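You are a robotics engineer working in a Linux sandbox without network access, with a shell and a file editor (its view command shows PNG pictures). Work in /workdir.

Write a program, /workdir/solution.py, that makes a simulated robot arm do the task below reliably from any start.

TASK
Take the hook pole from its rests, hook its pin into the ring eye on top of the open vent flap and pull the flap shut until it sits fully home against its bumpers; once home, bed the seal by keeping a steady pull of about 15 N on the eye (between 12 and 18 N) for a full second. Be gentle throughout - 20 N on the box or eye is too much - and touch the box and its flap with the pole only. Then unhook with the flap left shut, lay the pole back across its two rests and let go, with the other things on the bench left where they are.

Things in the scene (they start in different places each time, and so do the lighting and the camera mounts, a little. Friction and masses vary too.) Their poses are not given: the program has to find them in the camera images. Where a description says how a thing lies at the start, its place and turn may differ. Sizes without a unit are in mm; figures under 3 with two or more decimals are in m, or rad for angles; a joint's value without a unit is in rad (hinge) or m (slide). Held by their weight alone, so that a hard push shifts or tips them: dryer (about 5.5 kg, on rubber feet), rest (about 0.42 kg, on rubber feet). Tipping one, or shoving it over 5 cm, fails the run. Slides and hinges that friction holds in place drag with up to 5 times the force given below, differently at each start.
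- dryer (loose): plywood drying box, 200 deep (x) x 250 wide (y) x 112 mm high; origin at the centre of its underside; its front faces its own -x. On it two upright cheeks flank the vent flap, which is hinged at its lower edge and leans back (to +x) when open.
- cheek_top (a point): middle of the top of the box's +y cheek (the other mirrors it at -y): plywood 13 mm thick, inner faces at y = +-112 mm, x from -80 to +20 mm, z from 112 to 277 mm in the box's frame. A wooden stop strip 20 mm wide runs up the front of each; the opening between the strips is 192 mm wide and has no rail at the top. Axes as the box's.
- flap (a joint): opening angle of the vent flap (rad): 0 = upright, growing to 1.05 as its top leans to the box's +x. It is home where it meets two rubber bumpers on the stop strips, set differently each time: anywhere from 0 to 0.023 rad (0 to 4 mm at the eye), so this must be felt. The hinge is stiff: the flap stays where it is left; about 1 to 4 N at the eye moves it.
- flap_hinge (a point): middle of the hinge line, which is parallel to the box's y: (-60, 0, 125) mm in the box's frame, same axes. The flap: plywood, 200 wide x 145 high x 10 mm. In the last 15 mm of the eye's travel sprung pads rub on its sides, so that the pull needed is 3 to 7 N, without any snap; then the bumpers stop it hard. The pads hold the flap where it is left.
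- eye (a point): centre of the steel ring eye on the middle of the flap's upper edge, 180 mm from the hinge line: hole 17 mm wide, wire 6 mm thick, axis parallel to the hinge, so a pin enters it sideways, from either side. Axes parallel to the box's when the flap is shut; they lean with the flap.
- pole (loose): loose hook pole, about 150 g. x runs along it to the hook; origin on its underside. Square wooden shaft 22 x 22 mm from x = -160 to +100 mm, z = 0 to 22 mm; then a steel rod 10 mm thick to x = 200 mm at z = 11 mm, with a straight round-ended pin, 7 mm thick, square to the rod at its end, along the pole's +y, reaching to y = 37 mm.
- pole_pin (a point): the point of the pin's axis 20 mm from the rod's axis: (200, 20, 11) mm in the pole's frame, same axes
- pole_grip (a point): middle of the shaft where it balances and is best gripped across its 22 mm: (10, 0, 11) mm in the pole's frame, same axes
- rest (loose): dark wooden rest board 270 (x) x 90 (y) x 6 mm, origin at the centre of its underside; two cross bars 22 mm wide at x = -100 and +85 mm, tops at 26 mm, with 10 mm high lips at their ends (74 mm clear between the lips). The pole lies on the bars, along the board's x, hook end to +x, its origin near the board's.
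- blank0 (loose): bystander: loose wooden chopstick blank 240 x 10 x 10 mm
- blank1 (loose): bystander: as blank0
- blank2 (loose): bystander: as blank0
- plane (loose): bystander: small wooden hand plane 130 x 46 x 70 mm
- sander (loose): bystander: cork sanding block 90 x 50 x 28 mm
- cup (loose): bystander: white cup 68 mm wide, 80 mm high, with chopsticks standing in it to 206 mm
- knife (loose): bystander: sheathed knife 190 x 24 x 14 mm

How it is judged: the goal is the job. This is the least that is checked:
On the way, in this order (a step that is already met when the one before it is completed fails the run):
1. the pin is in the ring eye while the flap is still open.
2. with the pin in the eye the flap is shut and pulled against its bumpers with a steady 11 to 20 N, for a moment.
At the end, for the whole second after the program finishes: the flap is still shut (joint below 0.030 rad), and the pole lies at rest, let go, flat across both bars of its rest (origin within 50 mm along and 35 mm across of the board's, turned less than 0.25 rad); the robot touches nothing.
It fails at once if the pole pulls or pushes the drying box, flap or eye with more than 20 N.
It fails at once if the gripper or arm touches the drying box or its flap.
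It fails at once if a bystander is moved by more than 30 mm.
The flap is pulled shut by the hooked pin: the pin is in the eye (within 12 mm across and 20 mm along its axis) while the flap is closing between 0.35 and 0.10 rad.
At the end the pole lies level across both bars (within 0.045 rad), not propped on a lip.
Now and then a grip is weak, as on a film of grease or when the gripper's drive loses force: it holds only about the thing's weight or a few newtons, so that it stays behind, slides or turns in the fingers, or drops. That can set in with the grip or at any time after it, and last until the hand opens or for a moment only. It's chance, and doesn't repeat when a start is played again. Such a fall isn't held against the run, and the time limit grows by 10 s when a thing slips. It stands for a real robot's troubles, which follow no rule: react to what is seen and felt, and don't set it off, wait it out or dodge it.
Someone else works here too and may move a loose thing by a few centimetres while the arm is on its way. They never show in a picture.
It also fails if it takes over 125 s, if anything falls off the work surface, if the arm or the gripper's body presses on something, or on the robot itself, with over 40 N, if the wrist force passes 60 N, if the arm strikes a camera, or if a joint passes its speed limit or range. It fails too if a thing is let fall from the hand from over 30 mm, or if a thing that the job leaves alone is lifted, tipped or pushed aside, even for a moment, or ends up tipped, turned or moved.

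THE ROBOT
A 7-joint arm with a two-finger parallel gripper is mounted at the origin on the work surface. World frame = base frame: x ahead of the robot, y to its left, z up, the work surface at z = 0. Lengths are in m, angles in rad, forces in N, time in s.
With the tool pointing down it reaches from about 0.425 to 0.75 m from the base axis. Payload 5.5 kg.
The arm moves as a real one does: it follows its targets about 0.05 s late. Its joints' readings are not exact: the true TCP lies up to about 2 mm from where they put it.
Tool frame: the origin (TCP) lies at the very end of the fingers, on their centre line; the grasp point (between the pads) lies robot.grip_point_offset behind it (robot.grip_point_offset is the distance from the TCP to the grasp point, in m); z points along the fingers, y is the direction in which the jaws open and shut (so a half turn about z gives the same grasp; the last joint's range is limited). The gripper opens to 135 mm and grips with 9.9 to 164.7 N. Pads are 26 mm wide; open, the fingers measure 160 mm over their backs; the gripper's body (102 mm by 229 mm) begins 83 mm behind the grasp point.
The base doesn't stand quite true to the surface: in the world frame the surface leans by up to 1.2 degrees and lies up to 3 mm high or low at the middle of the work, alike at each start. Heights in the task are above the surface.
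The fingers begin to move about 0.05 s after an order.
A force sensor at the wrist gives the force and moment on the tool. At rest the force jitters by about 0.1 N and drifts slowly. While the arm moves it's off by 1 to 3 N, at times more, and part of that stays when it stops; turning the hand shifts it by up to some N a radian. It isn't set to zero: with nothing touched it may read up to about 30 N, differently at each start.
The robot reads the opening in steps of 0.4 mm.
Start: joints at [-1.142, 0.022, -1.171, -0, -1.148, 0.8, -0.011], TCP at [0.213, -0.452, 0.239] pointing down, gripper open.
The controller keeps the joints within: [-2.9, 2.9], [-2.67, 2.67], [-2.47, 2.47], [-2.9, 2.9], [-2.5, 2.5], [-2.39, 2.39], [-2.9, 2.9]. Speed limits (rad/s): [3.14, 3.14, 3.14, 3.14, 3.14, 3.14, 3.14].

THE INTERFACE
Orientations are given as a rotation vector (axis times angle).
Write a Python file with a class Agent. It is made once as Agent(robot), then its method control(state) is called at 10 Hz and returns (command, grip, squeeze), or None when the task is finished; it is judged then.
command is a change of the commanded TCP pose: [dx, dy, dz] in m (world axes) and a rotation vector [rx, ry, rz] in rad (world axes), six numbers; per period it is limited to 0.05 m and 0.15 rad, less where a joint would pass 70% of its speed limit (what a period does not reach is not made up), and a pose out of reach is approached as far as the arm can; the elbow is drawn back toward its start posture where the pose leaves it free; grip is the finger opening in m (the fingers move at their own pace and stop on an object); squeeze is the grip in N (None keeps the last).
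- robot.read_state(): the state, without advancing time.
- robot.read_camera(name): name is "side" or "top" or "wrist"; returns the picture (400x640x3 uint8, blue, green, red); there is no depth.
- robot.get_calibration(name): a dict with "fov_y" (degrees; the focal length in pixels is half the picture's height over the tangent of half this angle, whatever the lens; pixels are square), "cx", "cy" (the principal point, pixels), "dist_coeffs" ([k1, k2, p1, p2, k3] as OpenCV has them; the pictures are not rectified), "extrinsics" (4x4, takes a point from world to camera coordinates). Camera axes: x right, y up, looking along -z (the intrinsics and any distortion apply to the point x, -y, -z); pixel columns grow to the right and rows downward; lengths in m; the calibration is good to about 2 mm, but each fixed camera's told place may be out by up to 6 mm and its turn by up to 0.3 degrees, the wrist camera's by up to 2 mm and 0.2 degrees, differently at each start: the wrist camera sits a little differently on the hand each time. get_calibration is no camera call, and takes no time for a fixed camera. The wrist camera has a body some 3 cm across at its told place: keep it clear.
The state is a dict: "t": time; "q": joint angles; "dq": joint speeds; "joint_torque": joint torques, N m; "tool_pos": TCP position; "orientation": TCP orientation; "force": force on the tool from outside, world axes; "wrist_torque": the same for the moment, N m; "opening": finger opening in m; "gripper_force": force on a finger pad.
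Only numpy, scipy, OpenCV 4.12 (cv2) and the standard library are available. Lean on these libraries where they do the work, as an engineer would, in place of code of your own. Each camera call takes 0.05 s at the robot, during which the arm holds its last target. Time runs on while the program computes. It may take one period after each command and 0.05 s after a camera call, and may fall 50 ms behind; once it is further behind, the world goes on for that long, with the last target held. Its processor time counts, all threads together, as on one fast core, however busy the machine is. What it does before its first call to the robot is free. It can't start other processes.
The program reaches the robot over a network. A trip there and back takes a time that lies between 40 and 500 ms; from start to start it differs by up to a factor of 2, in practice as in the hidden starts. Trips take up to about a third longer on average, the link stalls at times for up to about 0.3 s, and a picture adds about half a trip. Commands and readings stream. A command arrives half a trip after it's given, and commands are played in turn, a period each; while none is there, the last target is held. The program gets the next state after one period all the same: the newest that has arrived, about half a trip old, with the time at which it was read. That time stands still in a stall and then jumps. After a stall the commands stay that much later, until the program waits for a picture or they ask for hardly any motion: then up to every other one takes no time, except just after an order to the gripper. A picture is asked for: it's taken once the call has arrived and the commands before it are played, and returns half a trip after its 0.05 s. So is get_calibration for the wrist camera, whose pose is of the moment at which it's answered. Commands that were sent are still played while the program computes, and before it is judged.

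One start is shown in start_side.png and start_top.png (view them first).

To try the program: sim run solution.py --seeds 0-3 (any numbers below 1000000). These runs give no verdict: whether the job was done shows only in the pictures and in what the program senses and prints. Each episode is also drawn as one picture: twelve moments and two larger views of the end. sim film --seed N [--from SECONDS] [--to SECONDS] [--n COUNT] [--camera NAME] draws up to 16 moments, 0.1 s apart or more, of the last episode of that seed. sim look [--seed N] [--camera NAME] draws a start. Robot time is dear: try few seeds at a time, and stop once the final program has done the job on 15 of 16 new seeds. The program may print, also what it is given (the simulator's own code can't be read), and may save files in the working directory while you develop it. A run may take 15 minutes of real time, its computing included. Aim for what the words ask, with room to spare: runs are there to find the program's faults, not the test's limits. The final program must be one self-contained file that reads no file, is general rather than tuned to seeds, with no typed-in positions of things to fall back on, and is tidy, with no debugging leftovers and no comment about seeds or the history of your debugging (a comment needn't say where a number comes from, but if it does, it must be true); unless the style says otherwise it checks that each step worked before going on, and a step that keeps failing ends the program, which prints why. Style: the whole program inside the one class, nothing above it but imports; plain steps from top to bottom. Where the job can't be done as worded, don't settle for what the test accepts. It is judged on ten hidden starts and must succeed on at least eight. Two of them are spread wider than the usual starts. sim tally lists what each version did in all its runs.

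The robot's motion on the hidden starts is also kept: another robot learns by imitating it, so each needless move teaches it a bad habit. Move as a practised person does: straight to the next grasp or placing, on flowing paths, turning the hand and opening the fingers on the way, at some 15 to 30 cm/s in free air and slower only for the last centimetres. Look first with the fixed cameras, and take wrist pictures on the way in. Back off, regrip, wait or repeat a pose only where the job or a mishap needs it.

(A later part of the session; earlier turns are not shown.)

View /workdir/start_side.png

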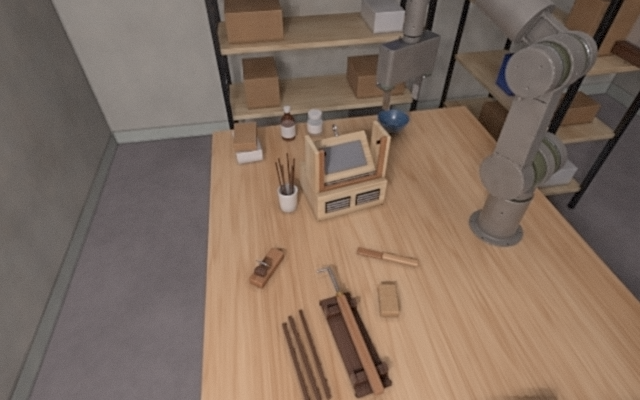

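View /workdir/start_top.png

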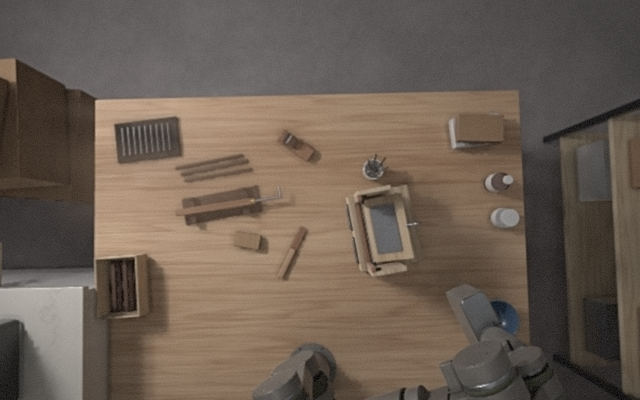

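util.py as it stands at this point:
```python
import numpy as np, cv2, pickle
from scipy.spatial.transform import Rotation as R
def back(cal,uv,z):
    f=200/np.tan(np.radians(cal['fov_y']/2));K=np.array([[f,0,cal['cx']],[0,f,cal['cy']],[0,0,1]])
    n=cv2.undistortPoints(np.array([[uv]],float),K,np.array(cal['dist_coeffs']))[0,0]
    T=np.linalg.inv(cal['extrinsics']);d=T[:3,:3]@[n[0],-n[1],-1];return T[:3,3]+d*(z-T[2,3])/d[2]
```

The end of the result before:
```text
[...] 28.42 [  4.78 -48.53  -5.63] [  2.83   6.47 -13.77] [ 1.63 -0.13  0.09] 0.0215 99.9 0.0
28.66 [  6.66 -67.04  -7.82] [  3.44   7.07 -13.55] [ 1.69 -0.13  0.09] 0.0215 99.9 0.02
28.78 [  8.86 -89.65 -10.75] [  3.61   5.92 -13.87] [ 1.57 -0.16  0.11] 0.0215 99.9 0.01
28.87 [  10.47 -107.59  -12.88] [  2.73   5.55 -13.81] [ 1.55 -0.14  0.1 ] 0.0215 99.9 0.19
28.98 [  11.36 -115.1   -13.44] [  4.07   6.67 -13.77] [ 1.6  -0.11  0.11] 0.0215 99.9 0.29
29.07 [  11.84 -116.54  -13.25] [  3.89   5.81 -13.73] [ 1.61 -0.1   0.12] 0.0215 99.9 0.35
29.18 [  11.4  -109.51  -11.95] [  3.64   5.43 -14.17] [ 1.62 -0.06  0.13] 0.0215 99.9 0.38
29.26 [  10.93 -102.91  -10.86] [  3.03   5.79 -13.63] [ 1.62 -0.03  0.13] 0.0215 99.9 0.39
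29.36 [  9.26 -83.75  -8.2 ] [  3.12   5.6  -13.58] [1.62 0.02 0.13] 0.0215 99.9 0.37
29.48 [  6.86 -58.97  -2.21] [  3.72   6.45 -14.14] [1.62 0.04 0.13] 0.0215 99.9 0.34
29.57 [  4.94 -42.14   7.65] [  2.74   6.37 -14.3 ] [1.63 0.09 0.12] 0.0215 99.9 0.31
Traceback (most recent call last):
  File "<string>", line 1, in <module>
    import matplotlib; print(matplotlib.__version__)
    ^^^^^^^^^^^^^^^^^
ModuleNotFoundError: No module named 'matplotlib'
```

```bash
cd /workdir; python3 -c "
from util import *
L,P=pickle.load(open('ex/e0.pkl','rb'))
c=lambda k,x,y,w=320,h=230:cv2.resize(P[k][1][y:y+h,x:x+w],None,fx=3,fy=3,interpolation=cv2.INTER_CUBIC)
cv2.imwrite('z.png',np.vstack([np.hstack([c(15,125,0),c(19,190,0)]),np.hstack([c(3,130,0),c(22,270,50)]),np.hstack([c(7,200,0),c(4,200,50)])]))
"
```

View /workdir/z.png

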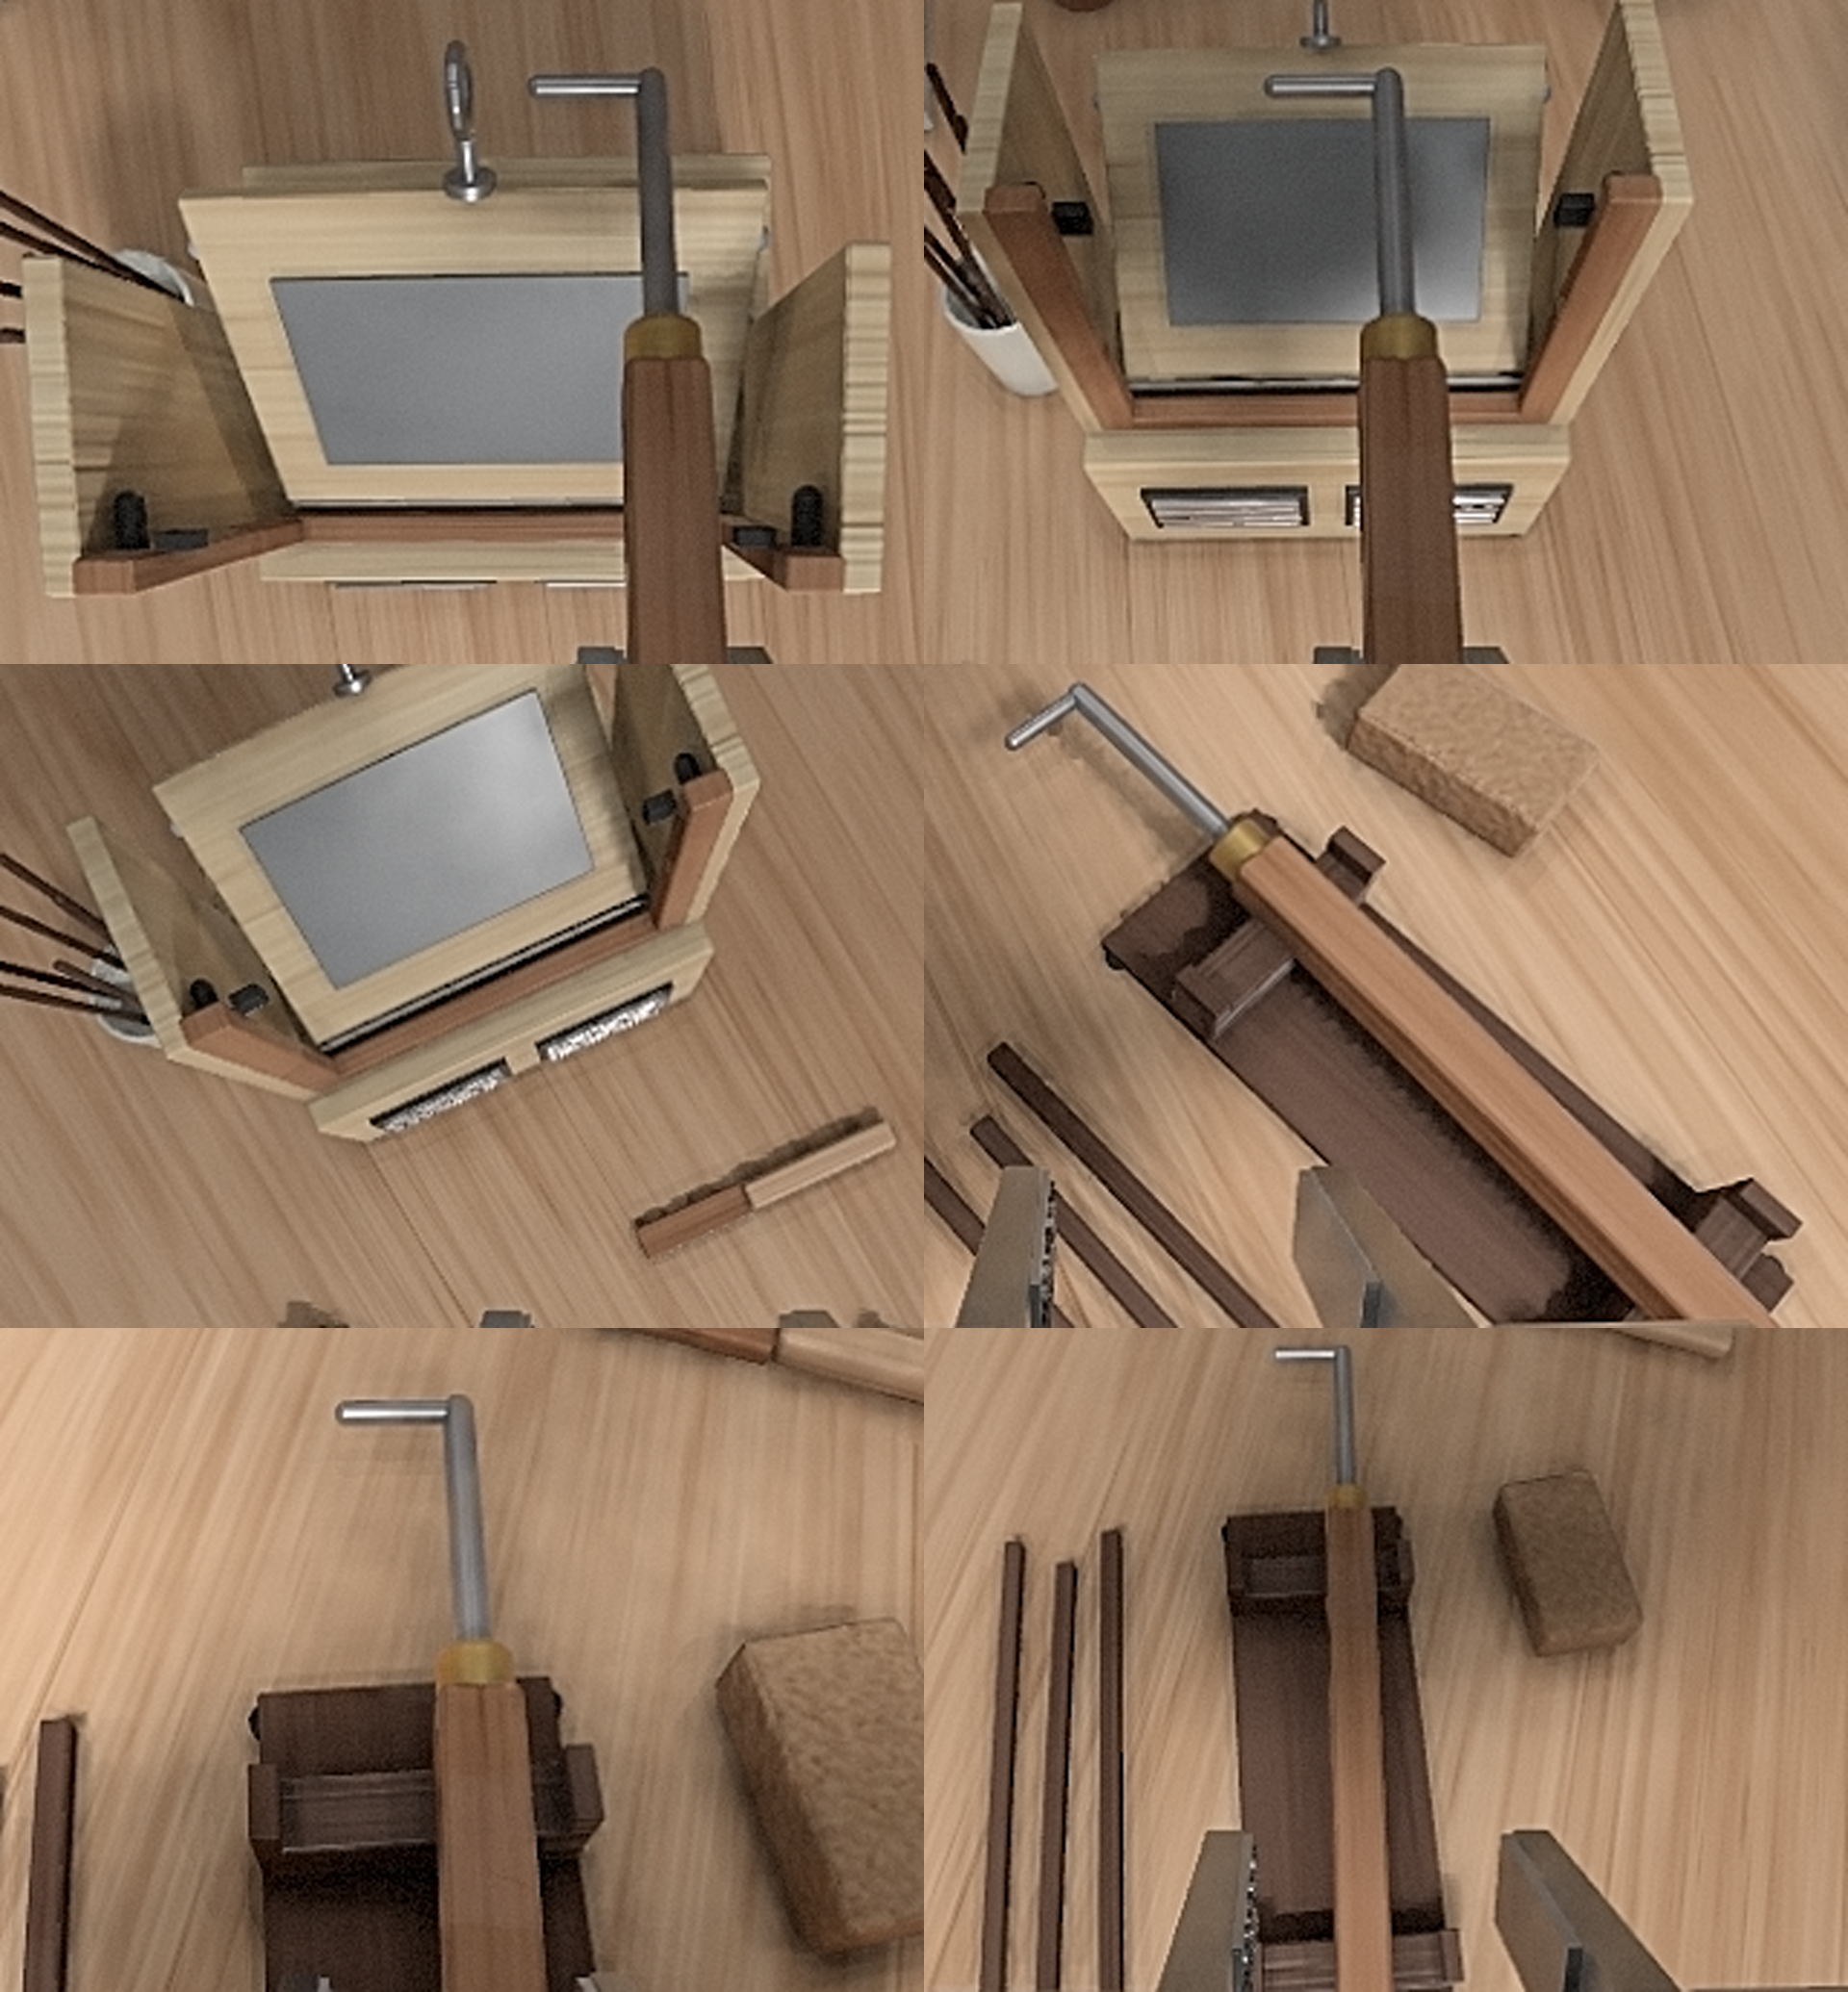

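```bash
cd /workdir; python3 -c "
from util import *
L,P=pickle.load(open('ex/e0.pkl','rb'))
D=[pickle.load(open(f'data/s{k}.pkl','rb')) for k in range(10)]
rows=[]
for im in [P[15][1][:300],P[22][1][:300],cv2.resize(D[1]['top'][0][120:270,120:440],None,fx=2,fy=2),cv2.resize(D[8]['side'][0][110:260,200:520],None,fx=2,fy=2),cv2.resize(D[8]['top'][0][140:290,140:460],None,fx=2,fy=2)]:
  l=np.log(cv2.GaussianBlur(im.astype('f4'),(0,0),.8)+10);b,g,r=cv2.split(l)
  f=[(g-4.3)*100+128,(r-b)*350+40,(r-1.7*g+.7*b)*900+80]
  rows.append(np.hstack(f).clip(0,255).astype('u1'))
cv2.imwrite('z.png',np.vstack(rows))
"
```

View /workdir/z.png

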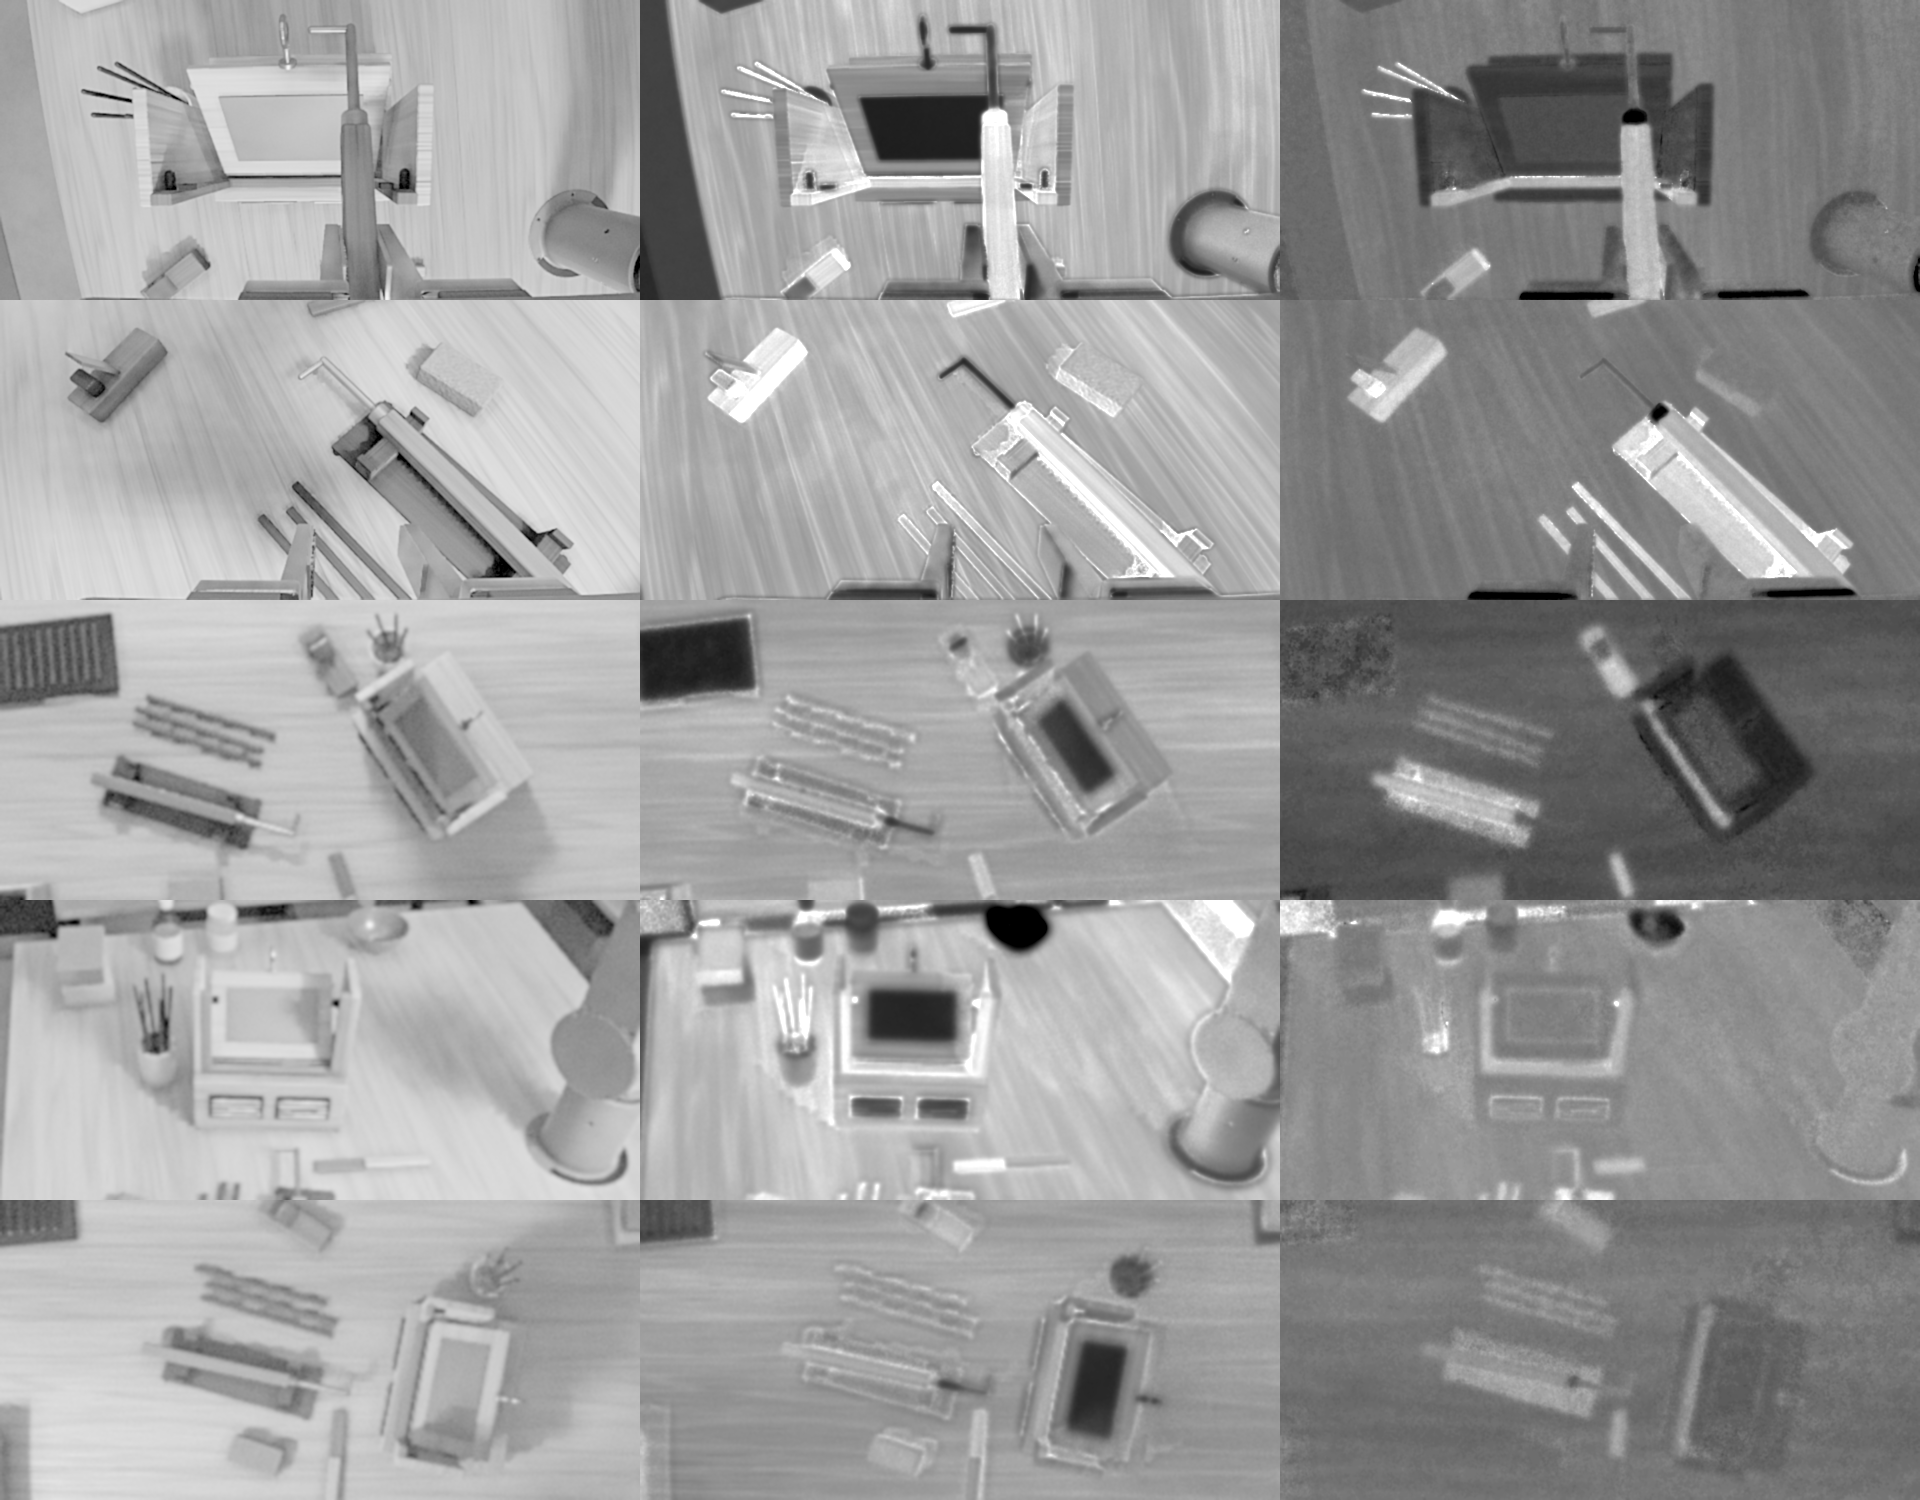

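```bash
cd /workdir; cat > vis.py <<'E'
from types import SimpleNamespace

import cv2
import numpy as np
from scipy.spatial.transform import Rotation


class Agent:
    # Materials; each has a picture layer in which it is brighter than what lies around it.
    GREY, PLY, RED, DARK, SHAFT, BRASS = range(6)
    HINGE = np.array([-0.060, 0.0, 0.125])

    def build_models(self):
        both = (-1, 1)
        self.dryer_model = self.model(
            blocks=[((-100, 100), (-125, 125), (3, 112), self.PLY, False)]
            + [((-80, 20), (112 * s, 125 * s), (112, 277), self.PLY, False) for s in both]
            + [((-80, -69), (96 * s, 112 * s), (112, 277), self.RED, False) for s in both]
            + [((-80, -69), (-96, 96), (112, 124), self.RED, False)]
            + [((-102, -100), (15 * s, 95 * s), (30, 80), self.GREY, False) for s in both]
            + [((-65, -55), (-100, 100), (130, 275), self.PLY, True),
               ((-66, -65), (-75, 75), (153, 245), self.GREY, True)])
        self.rest_model = self.model(
            blocks=[((-135, 135), (-45, 45), (0, 6), self.DARK, False)]
            + [((x - 11, x + 11), (-45, 45), (6, 26), self.DARK, False) for x in (-100, 85)]
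            + [((x - 11, x + 11), (37 * s, 45 * s), (26, 36), self.DARK, False)
               for x in (-100, 85) for s in both])
        self.pole_model = self.model(
            blocks=[((-170, 90), (-11, 11), (-11, 11), self.SHAFT, False)],
            rods=[((90, 0, 0), (102, 0, 0), 10, self.BRASS),
                  ((108, 0, 0), (186, 0, 0), 5, self.GREY),
                  ((190, 8, 0), (190, 34, 0), 3.5, self.GREY)])

    @staticmethod
    def model(blocks, rods=()):
        rows, axes = [], np.eye(3)
        bounds = np.sort([block[:3] for block in blocks], axis=2) / 1000

        def add(a, b, step, *rest):
            count = max(3, round(np.linalg.norm(b - a) / step))
            along = (b - a) / np.linalg.norm(b - a)
            rows.extend((a + (b - a) * (i + 0.5) / count, along, *rest) for i in range(count))

        for bound, (*_, material, hinged) in zip(bounds, blocks):
            for k in range(3):
                i, j = (k + 1) % 3, (k + 2) % 3
                if bound[k, 1] - bound[k, 0] < 0.005:
                    continue
                for si, sj in np.ndindex(2, 2):
                    a, b = (axes[k] * end + axes[i] * bound[i, si] + axes[j] * bound[j, sj]
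                            for end in bound[k])
                    add(a, b, 0.012, axes[i] * (2 * si - 1), axes[j] * (2 * sj - 1), 0.0, material, hinged)
        for a, b, radius, material in rods:
            for side in (-1, 1):
                add(np.array(a) / 1000, np.array(b) / 1000, 0.004 if radius < 4 else 0.008, np.zeros(3), np.zeros(3),
                    side * radius / 1000, material, False)
        names = 'point', 'along', 'face_a', 'face_b', 'radius', 'material', 'hinged'
        return SimpleNamespace(bounds=bounds, block_hinged=np.array([block[4] for block in blocks]),
                               **{name: np.array(column) for name, column in zip(names, zip(*rows))})

    @staticmethod
    def frame(position=(0, 0, 0), rotvec=(0, 0, 0)):
        pose = np.eye(4)
        pose[:3, :3] = cv2.Rodrigues(np.array(rotvec, float))[0]
        pose[:3, 3] = position
        return pose

    @staticmethod
    def carry(pose, points):
        return points @ pose[:3, :3].T + pose[:3, 3]

    def flap_frame(self, angle):
        return self.frame(self.HINGE, (0, angle, 0)) @ self.frame(-self.HINGE)

    def make_view(self, picture, calibration, camera):
        focal = picture.shape[0] / 2 / np.tan(np.radians(calibration['fov_y']) / 2)
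        centre = np.array([calibration['cx'], calibration['cy']])
        matrix = np.array([[focal, 0, centre[0]], [0, focal, centre[1]], [0, 0, 1]])
        maps = cv2.initUndistortRectifyMap(matrix, np.array(calibration['dist_coeffs']), None, matrix,
                                           picture.shape[1::-1], cv2.CV_16SC2)
        picture = cv2.remap(picture, *maps, cv2.INTER_LINEAR, borderMode=cv2.BORDER_REPLICATE)
        blue, green, red = cv2.split(cv2.log(cv2.GaussianBlur(picture.astype(np.float32), (0, 0), 0.7) + 20))
        warm, reddish = red - blue, red - 1.7 * green + 0.7 * blue
        layers = np.vstack([-5 * warm, -30 * reddish, 20 * reddish, -2 * green, 10*reddish+2*warm+0*green, -10 * reddish])
        return SimpleNamespace(camera=camera @ np.diag([1, -1, -1, 1]), focal=focal, centre=centre, size=np.array(picture.shape[1::-1]),
                               layers=layers, soft=cv2.GaussianBlur(layers, (0, 0), 1.5), light=green, hiding=[], picture=picture)

    def hidden(self, points, eye, bounds):
        """Which points have one of the blocks between them and the eye."""
        ray = eye - points
        ray[np.abs(ray) < 1e-9] = 1e-9
        inner = bounds + [0.0004, -0.0004]
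        low, high = ((inner[:, None, :, side] - points) / ray for side in (0, 1))
        enter, leave = np.minimum(low, high).max(2), np.maximum(low, high).min(2)
        return ((enter < leave) & (leave > 0) & (enter < 1)).any(0)

    def outline(self, model, pose, angle, view):
        """Visible outline points in the thing's frame, with directions along and out of the outline."""
        flap = self.flap_frame(angle)
        point, along, face_a, face_b = (a.copy() for a in (model.point, model.along, model.face_a, model.face_b))
        for array in (point, along, face_a, face_b):
            array[model.hinged] = array[model.hinged] @ flap[:3, :3].T
        point[model.hinged] += flap[:3, 3]
        eye = np.linalg.solve(pose, view.camera[:, 3])[:3]
        ray = eye - point
        keep = ((ray * face_a).sum(1) * (ray * face_b).sum(1) < 0) | (model.radius != 0)
        point, along, ray, radius = point[keep], along[keep], ray[keep], model.radius[keep, None]
        out = np.cross(along, ray)
        out /= np.linalg.norm(out, axis=1, keepdims=True)
        out *= np.sign((out * (face_a + face_b)[keep]).sum(1, keepdims=True) + radius)
        point = point + out * np.abs(radius)
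        seen = ~self.hidden(point, eye, model.bounds[~model.block_hinged])
        others = [(pose @ flap, model.bounds[model.block_hinged])] + view.hiding
        for other, bounds in others:
            into = np.linalg.solve(other, pose)
            seen &= ~self.hidden(self.carry(into, point), self.carry(into, eye), bounds)
        return point[seen], out[seen], model.material[keep][seen], model.hinged[keep][seen]

    def project(self, view, points):
        return points[..., :2] / np.maximum(points[..., 2:], 0.01) * view.focal + view.centre

    def normals(self, view, points, out):
        normal = out[:, :2] / np.linalg.norm(out[:, :2], axis=1, keepdims=True)
        return normal

    def search(self, model, views, guesses, shifts, keep=1, thin=1):
        """Scores every guess (pose, flap angle) at every world shift; returns the best few."""
        found = []
        for pose, angle in guesses:
            score = np.zeros(len(shifts))
            for view in views:
                point, out, material, _ = (a[::thin] for a in self.outline(model, pose, angle, view))
                if not len(point): continue
                to_camera = np.linalg.solve(view.camera, pose)
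                point = self.carry(to_camera, point).astype(np.float32)
                step = 3 * self.normals(view, point, out @ to_camera[:3, :3].T).astype(np.float32)
                moved = (shifts @ view.camera[:3, :3]).astype(np.float32)
                x, y, z = (moved[:, None, k] + point[:, k] for k in range(3))
                z = np.float32(view.focal) / np.maximum(z, 0.01)
                u, v = x * z + np.float32(view.centre[0]), y * z + np.float32(view.centre[1])
                inside = (u > 3) & (v > 3) & (u < view.size[0] - 4) & (v < view.size[1] - 4)
                v += (material * view.size[1]).astype(np.float32)
                inner, outer = (cv2.remap(view.soft, u + s * step[:, 0], v + s * step[:, 1], cv2.INTER_NEAREST) for s in (-1, 1))
                score += (np.clip(inner - outer, -0.3, 1) * inside).sum(1) / (len(point) + 10)
            best = score.argmax()
            found.append((score[best], self.frame(shifts[best]) @ pose, angle))
        return [guess[1:] for guess in sorted(found, key=lambda guess: -guess[0])[:keep]]

    def fit(self, model, views, pose, angle, slack, reaches=(8, 6, 4, 3, 2, 2), prior=None):
        """Moves the model onto the edges near its outline. slack: prior spread of shift, turn and flap angle."""
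        prior, prior_angle = pose if prior is None else prior, angle
        weight_prior = np.diag(1 / np.square(slack))
        for reach in reaches:
            off = np.linalg.solve(prior, pose)
            off = np.r_[off[:3, 3], cv2.Rodrigues(off[:3, :3])[0].ravel(), angle - prior_angle]
            hessian, gradient, matches = weight_prior.copy(), -weight_prior @ off, []
            self.dbg = []
            for view in views:
                local, out, material, hinged = self.outline(model, pose, angle, view)
                to_camera = np.linalg.solve(view.camera, pose)
                point = self.carry(to_camera, local)
                pixel = self.project(view, point)
                inside = ((pixel > 4) & (pixel < view.size - 5)).all(1)
                if not inside.any():
                    continue
                local, out, material, hinged, point, pixel = (a[inside] for a in (local, out, material, hinged, point, pixel))
                sideways = out @ to_camera[:3, :3].T
                scale = np.linalg.norm(sideways[:, :2], axis=1)
                normal = sideways[:, :2] / scale[:, None]
                offsets = np.arange(-reach - 2, reach + 2.1, 0.5)
                u, v = (np.clip(pixel[:, k, None] + normal[:, k, None] * offsets, 0, view.size[k] - 1).astype(np.float32) for k in range(2))
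                colour = cv2.remap(view.layers, u, v + np.float32(material[:, None] * view.size[1]), cv2.INTER_LINEAR)
                light = cv2.remap(view.light, u, v, cv2.INTER_LINEAR)
                contrast = np.clip(colour[:, :-8] - colour[:, 8:], 0, None)
                sharp = np.abs(light[:, 3:-5] - light[:, 5:-3])
                if material.max() == self.BRASS: contrast = contrast + 2*(material==self.SHAFT)[:,None]*np.abs(light[:, 2:-6] - light[:, 6:-2])
                response = contrast * (0.05 + np.minimum(sharp, 0.15)) * np.exp(-0.5 * (offsets[4:-4] / reach) ** 2)
                peak = response.argmax(1)
                near = response ** 2 * (np.abs(np.arange(response.shape[1]) - peak[:, None]) <= 2)
                error = near @ offsets[4:-4] / (near.sum(1) + 1e-12)
                match = np.minimum(contrast[np.arange(len(peak)), peak] / 0.6, 1) / (1 + (error / (0.4 * reach)) ** 2)
                push = out * (view.focal / point[:, 2] / scale)[:, None]
                jacobian = np.c_[push, np.cross(local, push), np.cross(local - self.HINGE, push)[:, 1] * hinged]
                hessian += jacobian.T @ (jacobian * match[:, None]) / 2
                gradient += jacobian.T @ (match * error) / 2
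                matches.append(match)
                self.dbg.append((view, pixel, normal, error, match, local, out, material))
            step = np.linalg.solve(hessian, gradient)
            pose, angle = pose @ self.frame(step[:3], step[3:6]), angle + step[6]
        quality = np.concatenate(matches).sum() / (sum(map(len, matches)) + 10) if matches else 0.0
        return SimpleNamespace(pose=pose, angle=angle, quality=quality, cov=np.linalg.inv(hessian))

    @staticmethod
    def grid(*axes):
        return np.stack(np.meshgrid(*axes), -1).reshape(-1, 3)
E
cat > t1.py <<'E'
from util import *
import time,vis
np.set_printoptions(precision=3,suppress=True,linewidth=200)
cv2.setNumThreads(1)
A=vis.Agent();A.build_models()
def mv(im,c):return A.make_view(im,c,np.linalg.inv(c['extrinsics']))
def draw(dbgs,k=3,crop=None):
    im=cv2.resize(dbgs[0][0].picture,None,fx=k,fy=k,interpolation=cv2.INTER_CUBIC)
    for v,px,n,e,m,*_ in dbgs:
      for p,nn,ee,mm in zip(px,n,e,m):
        cv2.circle(im,tuple(np.int32(((p+.5)*k-.5)*16)),24,(0,int(255*mm),int(255*(1-mm))),-1,cv2.LINE_AA,4)
    if crop:
        c=np.int32(dbgs[0][1].mean(0)*k);x=np.clip(c[0]-crop[0]//2,0,im.shape[1]-crop[0]);y=np.clip(c[1]-crop[1]//2,0,im.shape[0]-crop[1]);im=im[y:y+crop[1],x:x+crop[0]]
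    return im
def show(f): return f'{f.pose[:3,3]*1e3} {R.from_matrix(f.pose[:3,:3]).as_euler("xyz",degrees=True)} a={f.angle:.3f} q={f.quality:.2f}'
if __name__=='__main__':
  ims=[]
  for k in range(10):
    d=pickle.load(open(f'data/s{k}.pkl','rb'));t=time.time()
    top,side=mv(*d['top']),mv(*d['side']);t1=time.time()
    sh=A.grid(np.arange(-.3,.31,.012),np.arange(-.6,.61,.012),[0])
    for name,m,a in (('box',A.dryer_model,.8),('rest',A.rest_model,0)):
      t=time.time()
      G=A.search(m,[top],[(A.frame((.55,0,0),(0,0,y)),a) for y in np.radians(np.arange(-180,180,10))],sh,4,2);t2=time.time()
      F=[]
      for p,a in G:
        f=A.fit(m,[top,side],p,a,[.05,.05,.005,.015,.015,.2,.3]);f.d=A.dbg;F.append(f)
      f=max(F,key=lambda f:f.quality)
      print(k,name,show(f),[(round(x.quality,2),int(np.degrees(np.arctan2(x.pose[1,0],x.pose[0,0])))) for x in F],round(t2-t,2),round(time.time()-t2,2))
      if k<4: ims+=[draw([x],3,(480,420)) for x in f.d]
  cv2.imwrite('z.png',np.vstack([np.hstack(ims[i:i+4]) for i in range(0,16,4)]))
E
OMP_NUM_THREADS=1 python3 t1.py
```

View /workdir/z.png

```text
0 box [ 466.05  -230.727   -2.171] [ -1.476   0.974 -95.985] a=0.832 q=0.56 [(np.float64(0.56), -95), (np.float64(0.56), -95), (np.float64(0.39), -99), (np.float64(0.34), -89)] 0.48 0.05
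0 rest [457.613 327.179  10.742] [  0.313  -0.285 106.919] a=0.000 q=0.43 [(np.float64(0.43), 107), (np.float64(0.4), -72), (np.float64(0.43), 106), (np.float64(0.4), -72)] 0.18 0.03
1 box [ 617.538 -115.073    5.621] [ -0.515   0.956 -56.825] a=0.632 q=0.48 [(np.float64(0.48), -57), (np.float64(0.48), -56), (np.float64(0.41), -59), (np.float64(0.3), 123)] 0.44 0.06
1 rest [537.734 346.317  -7.828] [-0.028 -0.087 72.137] a=0.000 q=0.38 [(np.float64(0.37), 71), (np.float64(0.34), -108), (np.float64(0.31), -15), (np.float64(0.38), 72)] 0.15 0.03
2 box [ 418.217 -163.584   -9.22 ] [  -0.728    1.027 -104.432] a=0.739 q=0.55 [(np.float64(0.55), -104), (np.float64(0.55), -104), (np.float64(0.19), -172), (np.float64(0.43), -101)] 0.43 0.06
2 rest [498.852 175.046  -6.406] [-0.127 -0.451 96.437] a=0.000 q=0.53 [(np.float64(0.53), 96), (np.float64(0.47), -83), (np.float64(0.53), 96), (np.float64(0.48), -83)] 0.15 0.03
3 box [ 550.05  -127.403   -6.183] [  -0.783    0.416 -120.044] a=0.746 q=0.59 [(np.float64(0.59), -120), (np.float64(0.57), -120), (np.float64(0.33), 61), (np.float64(0.59), -119)] 0.43 0.05
3 rest [465.571 359.715  -0.159] [ 0.237 -0.74  91.455] a=0.000 q=0.51 [(np.float64(0.51), 91), (np.float64(0.48), -88), (np.float64(0.51), 91), (np.float64(0.44), -88)] 0.15 0.03
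4 box [ 483.905 -214.887   -3.502] [  -0.945    0.911 -104.504] a=0.559 q=0.53 [(np.float64(0.53), -104), (np.float64(0.53), -104), (np.float64(0.22), -10), (np.float64(0.22), 167)] 0.41 0.05
4 rest [599.114 148.62   -5.619] [ 0.226 -0.222 74.549] a=0.000 q=0.58 [(np.float64(0.58), 74), (np.float64(0.58), 74), (np.float64(0.52), -105), (np.float64(0.53), -105)] 0.15 0.03
5 box [592.345 188.955   5.668] [ 2.305  1.045 20.968] a=0.835 q=0.20 [(np.float64(0.17), -10), (np.float64(0.2), 20), (np.float64(0.16), -50), (np.float64(0.16), -160)] 0.41 0.06
5 rest [504.859 178.835  -0.238] [ -0.266   0.669 -70.749] a=0.000 q=0.45 [(np.float64(0.44), 109), (np.float64(0.45), -70), (np.float64(0.43), -84), (np.float64(0.3), 19)] 0.16 0.03
6 box [ 446.207 -180.179   -5.01 ] [  -0.869    0.846 -112.764] a=0.614 q=0.41 [(np.float64(0.19), 178), (np.float64(0.41), -112), (np.float64(0.13), -59), (np.float64(0.14), -69)] 0.43 0.06
6 rest [560.449 266.656  -2.48 ] [ 0.366 -0.521 89.038] a=0.000 q=0.53 [(np.float64(0.53), 89), (np.float64(0.48), -90), (np.float64(0.33), 79), (np.float64(0.35), -93)] 0.16 0.03
7 box [ 470.757 -164.67     5.338] [ -0.699   1.17  -82.665] a=0.843 q=0.54 [(np.float64(0.54), -82), (np.float64(0.54), -82), (np.float64(0.21), 177), (np.float64(0.41), -78)] 0.45 0.06
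7 rest [565.797 216.932   5.564] [ 0.583 -0.474 88.51 ] a=0.000 q=0.53 [(np.float64(0.52), 88), (np.float64(0.43), -91), (np.float64(0.53), 88), (np.float64(0.44), -91)] 0.16 0.03
8 box [ 487.353 -220.45    -6.19 ] [  -0.79     0.19  -100.833] a=0.898 q=0.47 [(np.float64(0.46), -100), (np.float64(0.43), -99), (np.float64(0.47), -100), (np.float64(0.18), -8)] 0.42 0.05
8 rest [508.278 144.019  -4.644] [ 0.415 -0.383 74.468] a=0.000 q=0.48 [(np.float64(0.47), 74), (np.float64(0.37), -106), (np.float64(0.48), 74), (np.float64(0.24), 95)] 0.15 0.03
9 box [ 507.526 -143.405   -7.793] [ -1.075   0.907 -97.59 ] a=0.809 q=0.61 [(np.float64(0.61), -97), (np.float64(0.61), -97), (np.float64(0.49), -100), (np.float64(0.21), 179)] 0.43 0.06
9 rest [501.388 240.769  -0.217] [ 0.451 -0.557 87.525] a=0.000 q=0.47 [(np.float64(0.47), 87), (np.float64(0.4), -92), (np.float64(0.47), 87), (np.float64(0.26), 0)] 0.16 0.03
```

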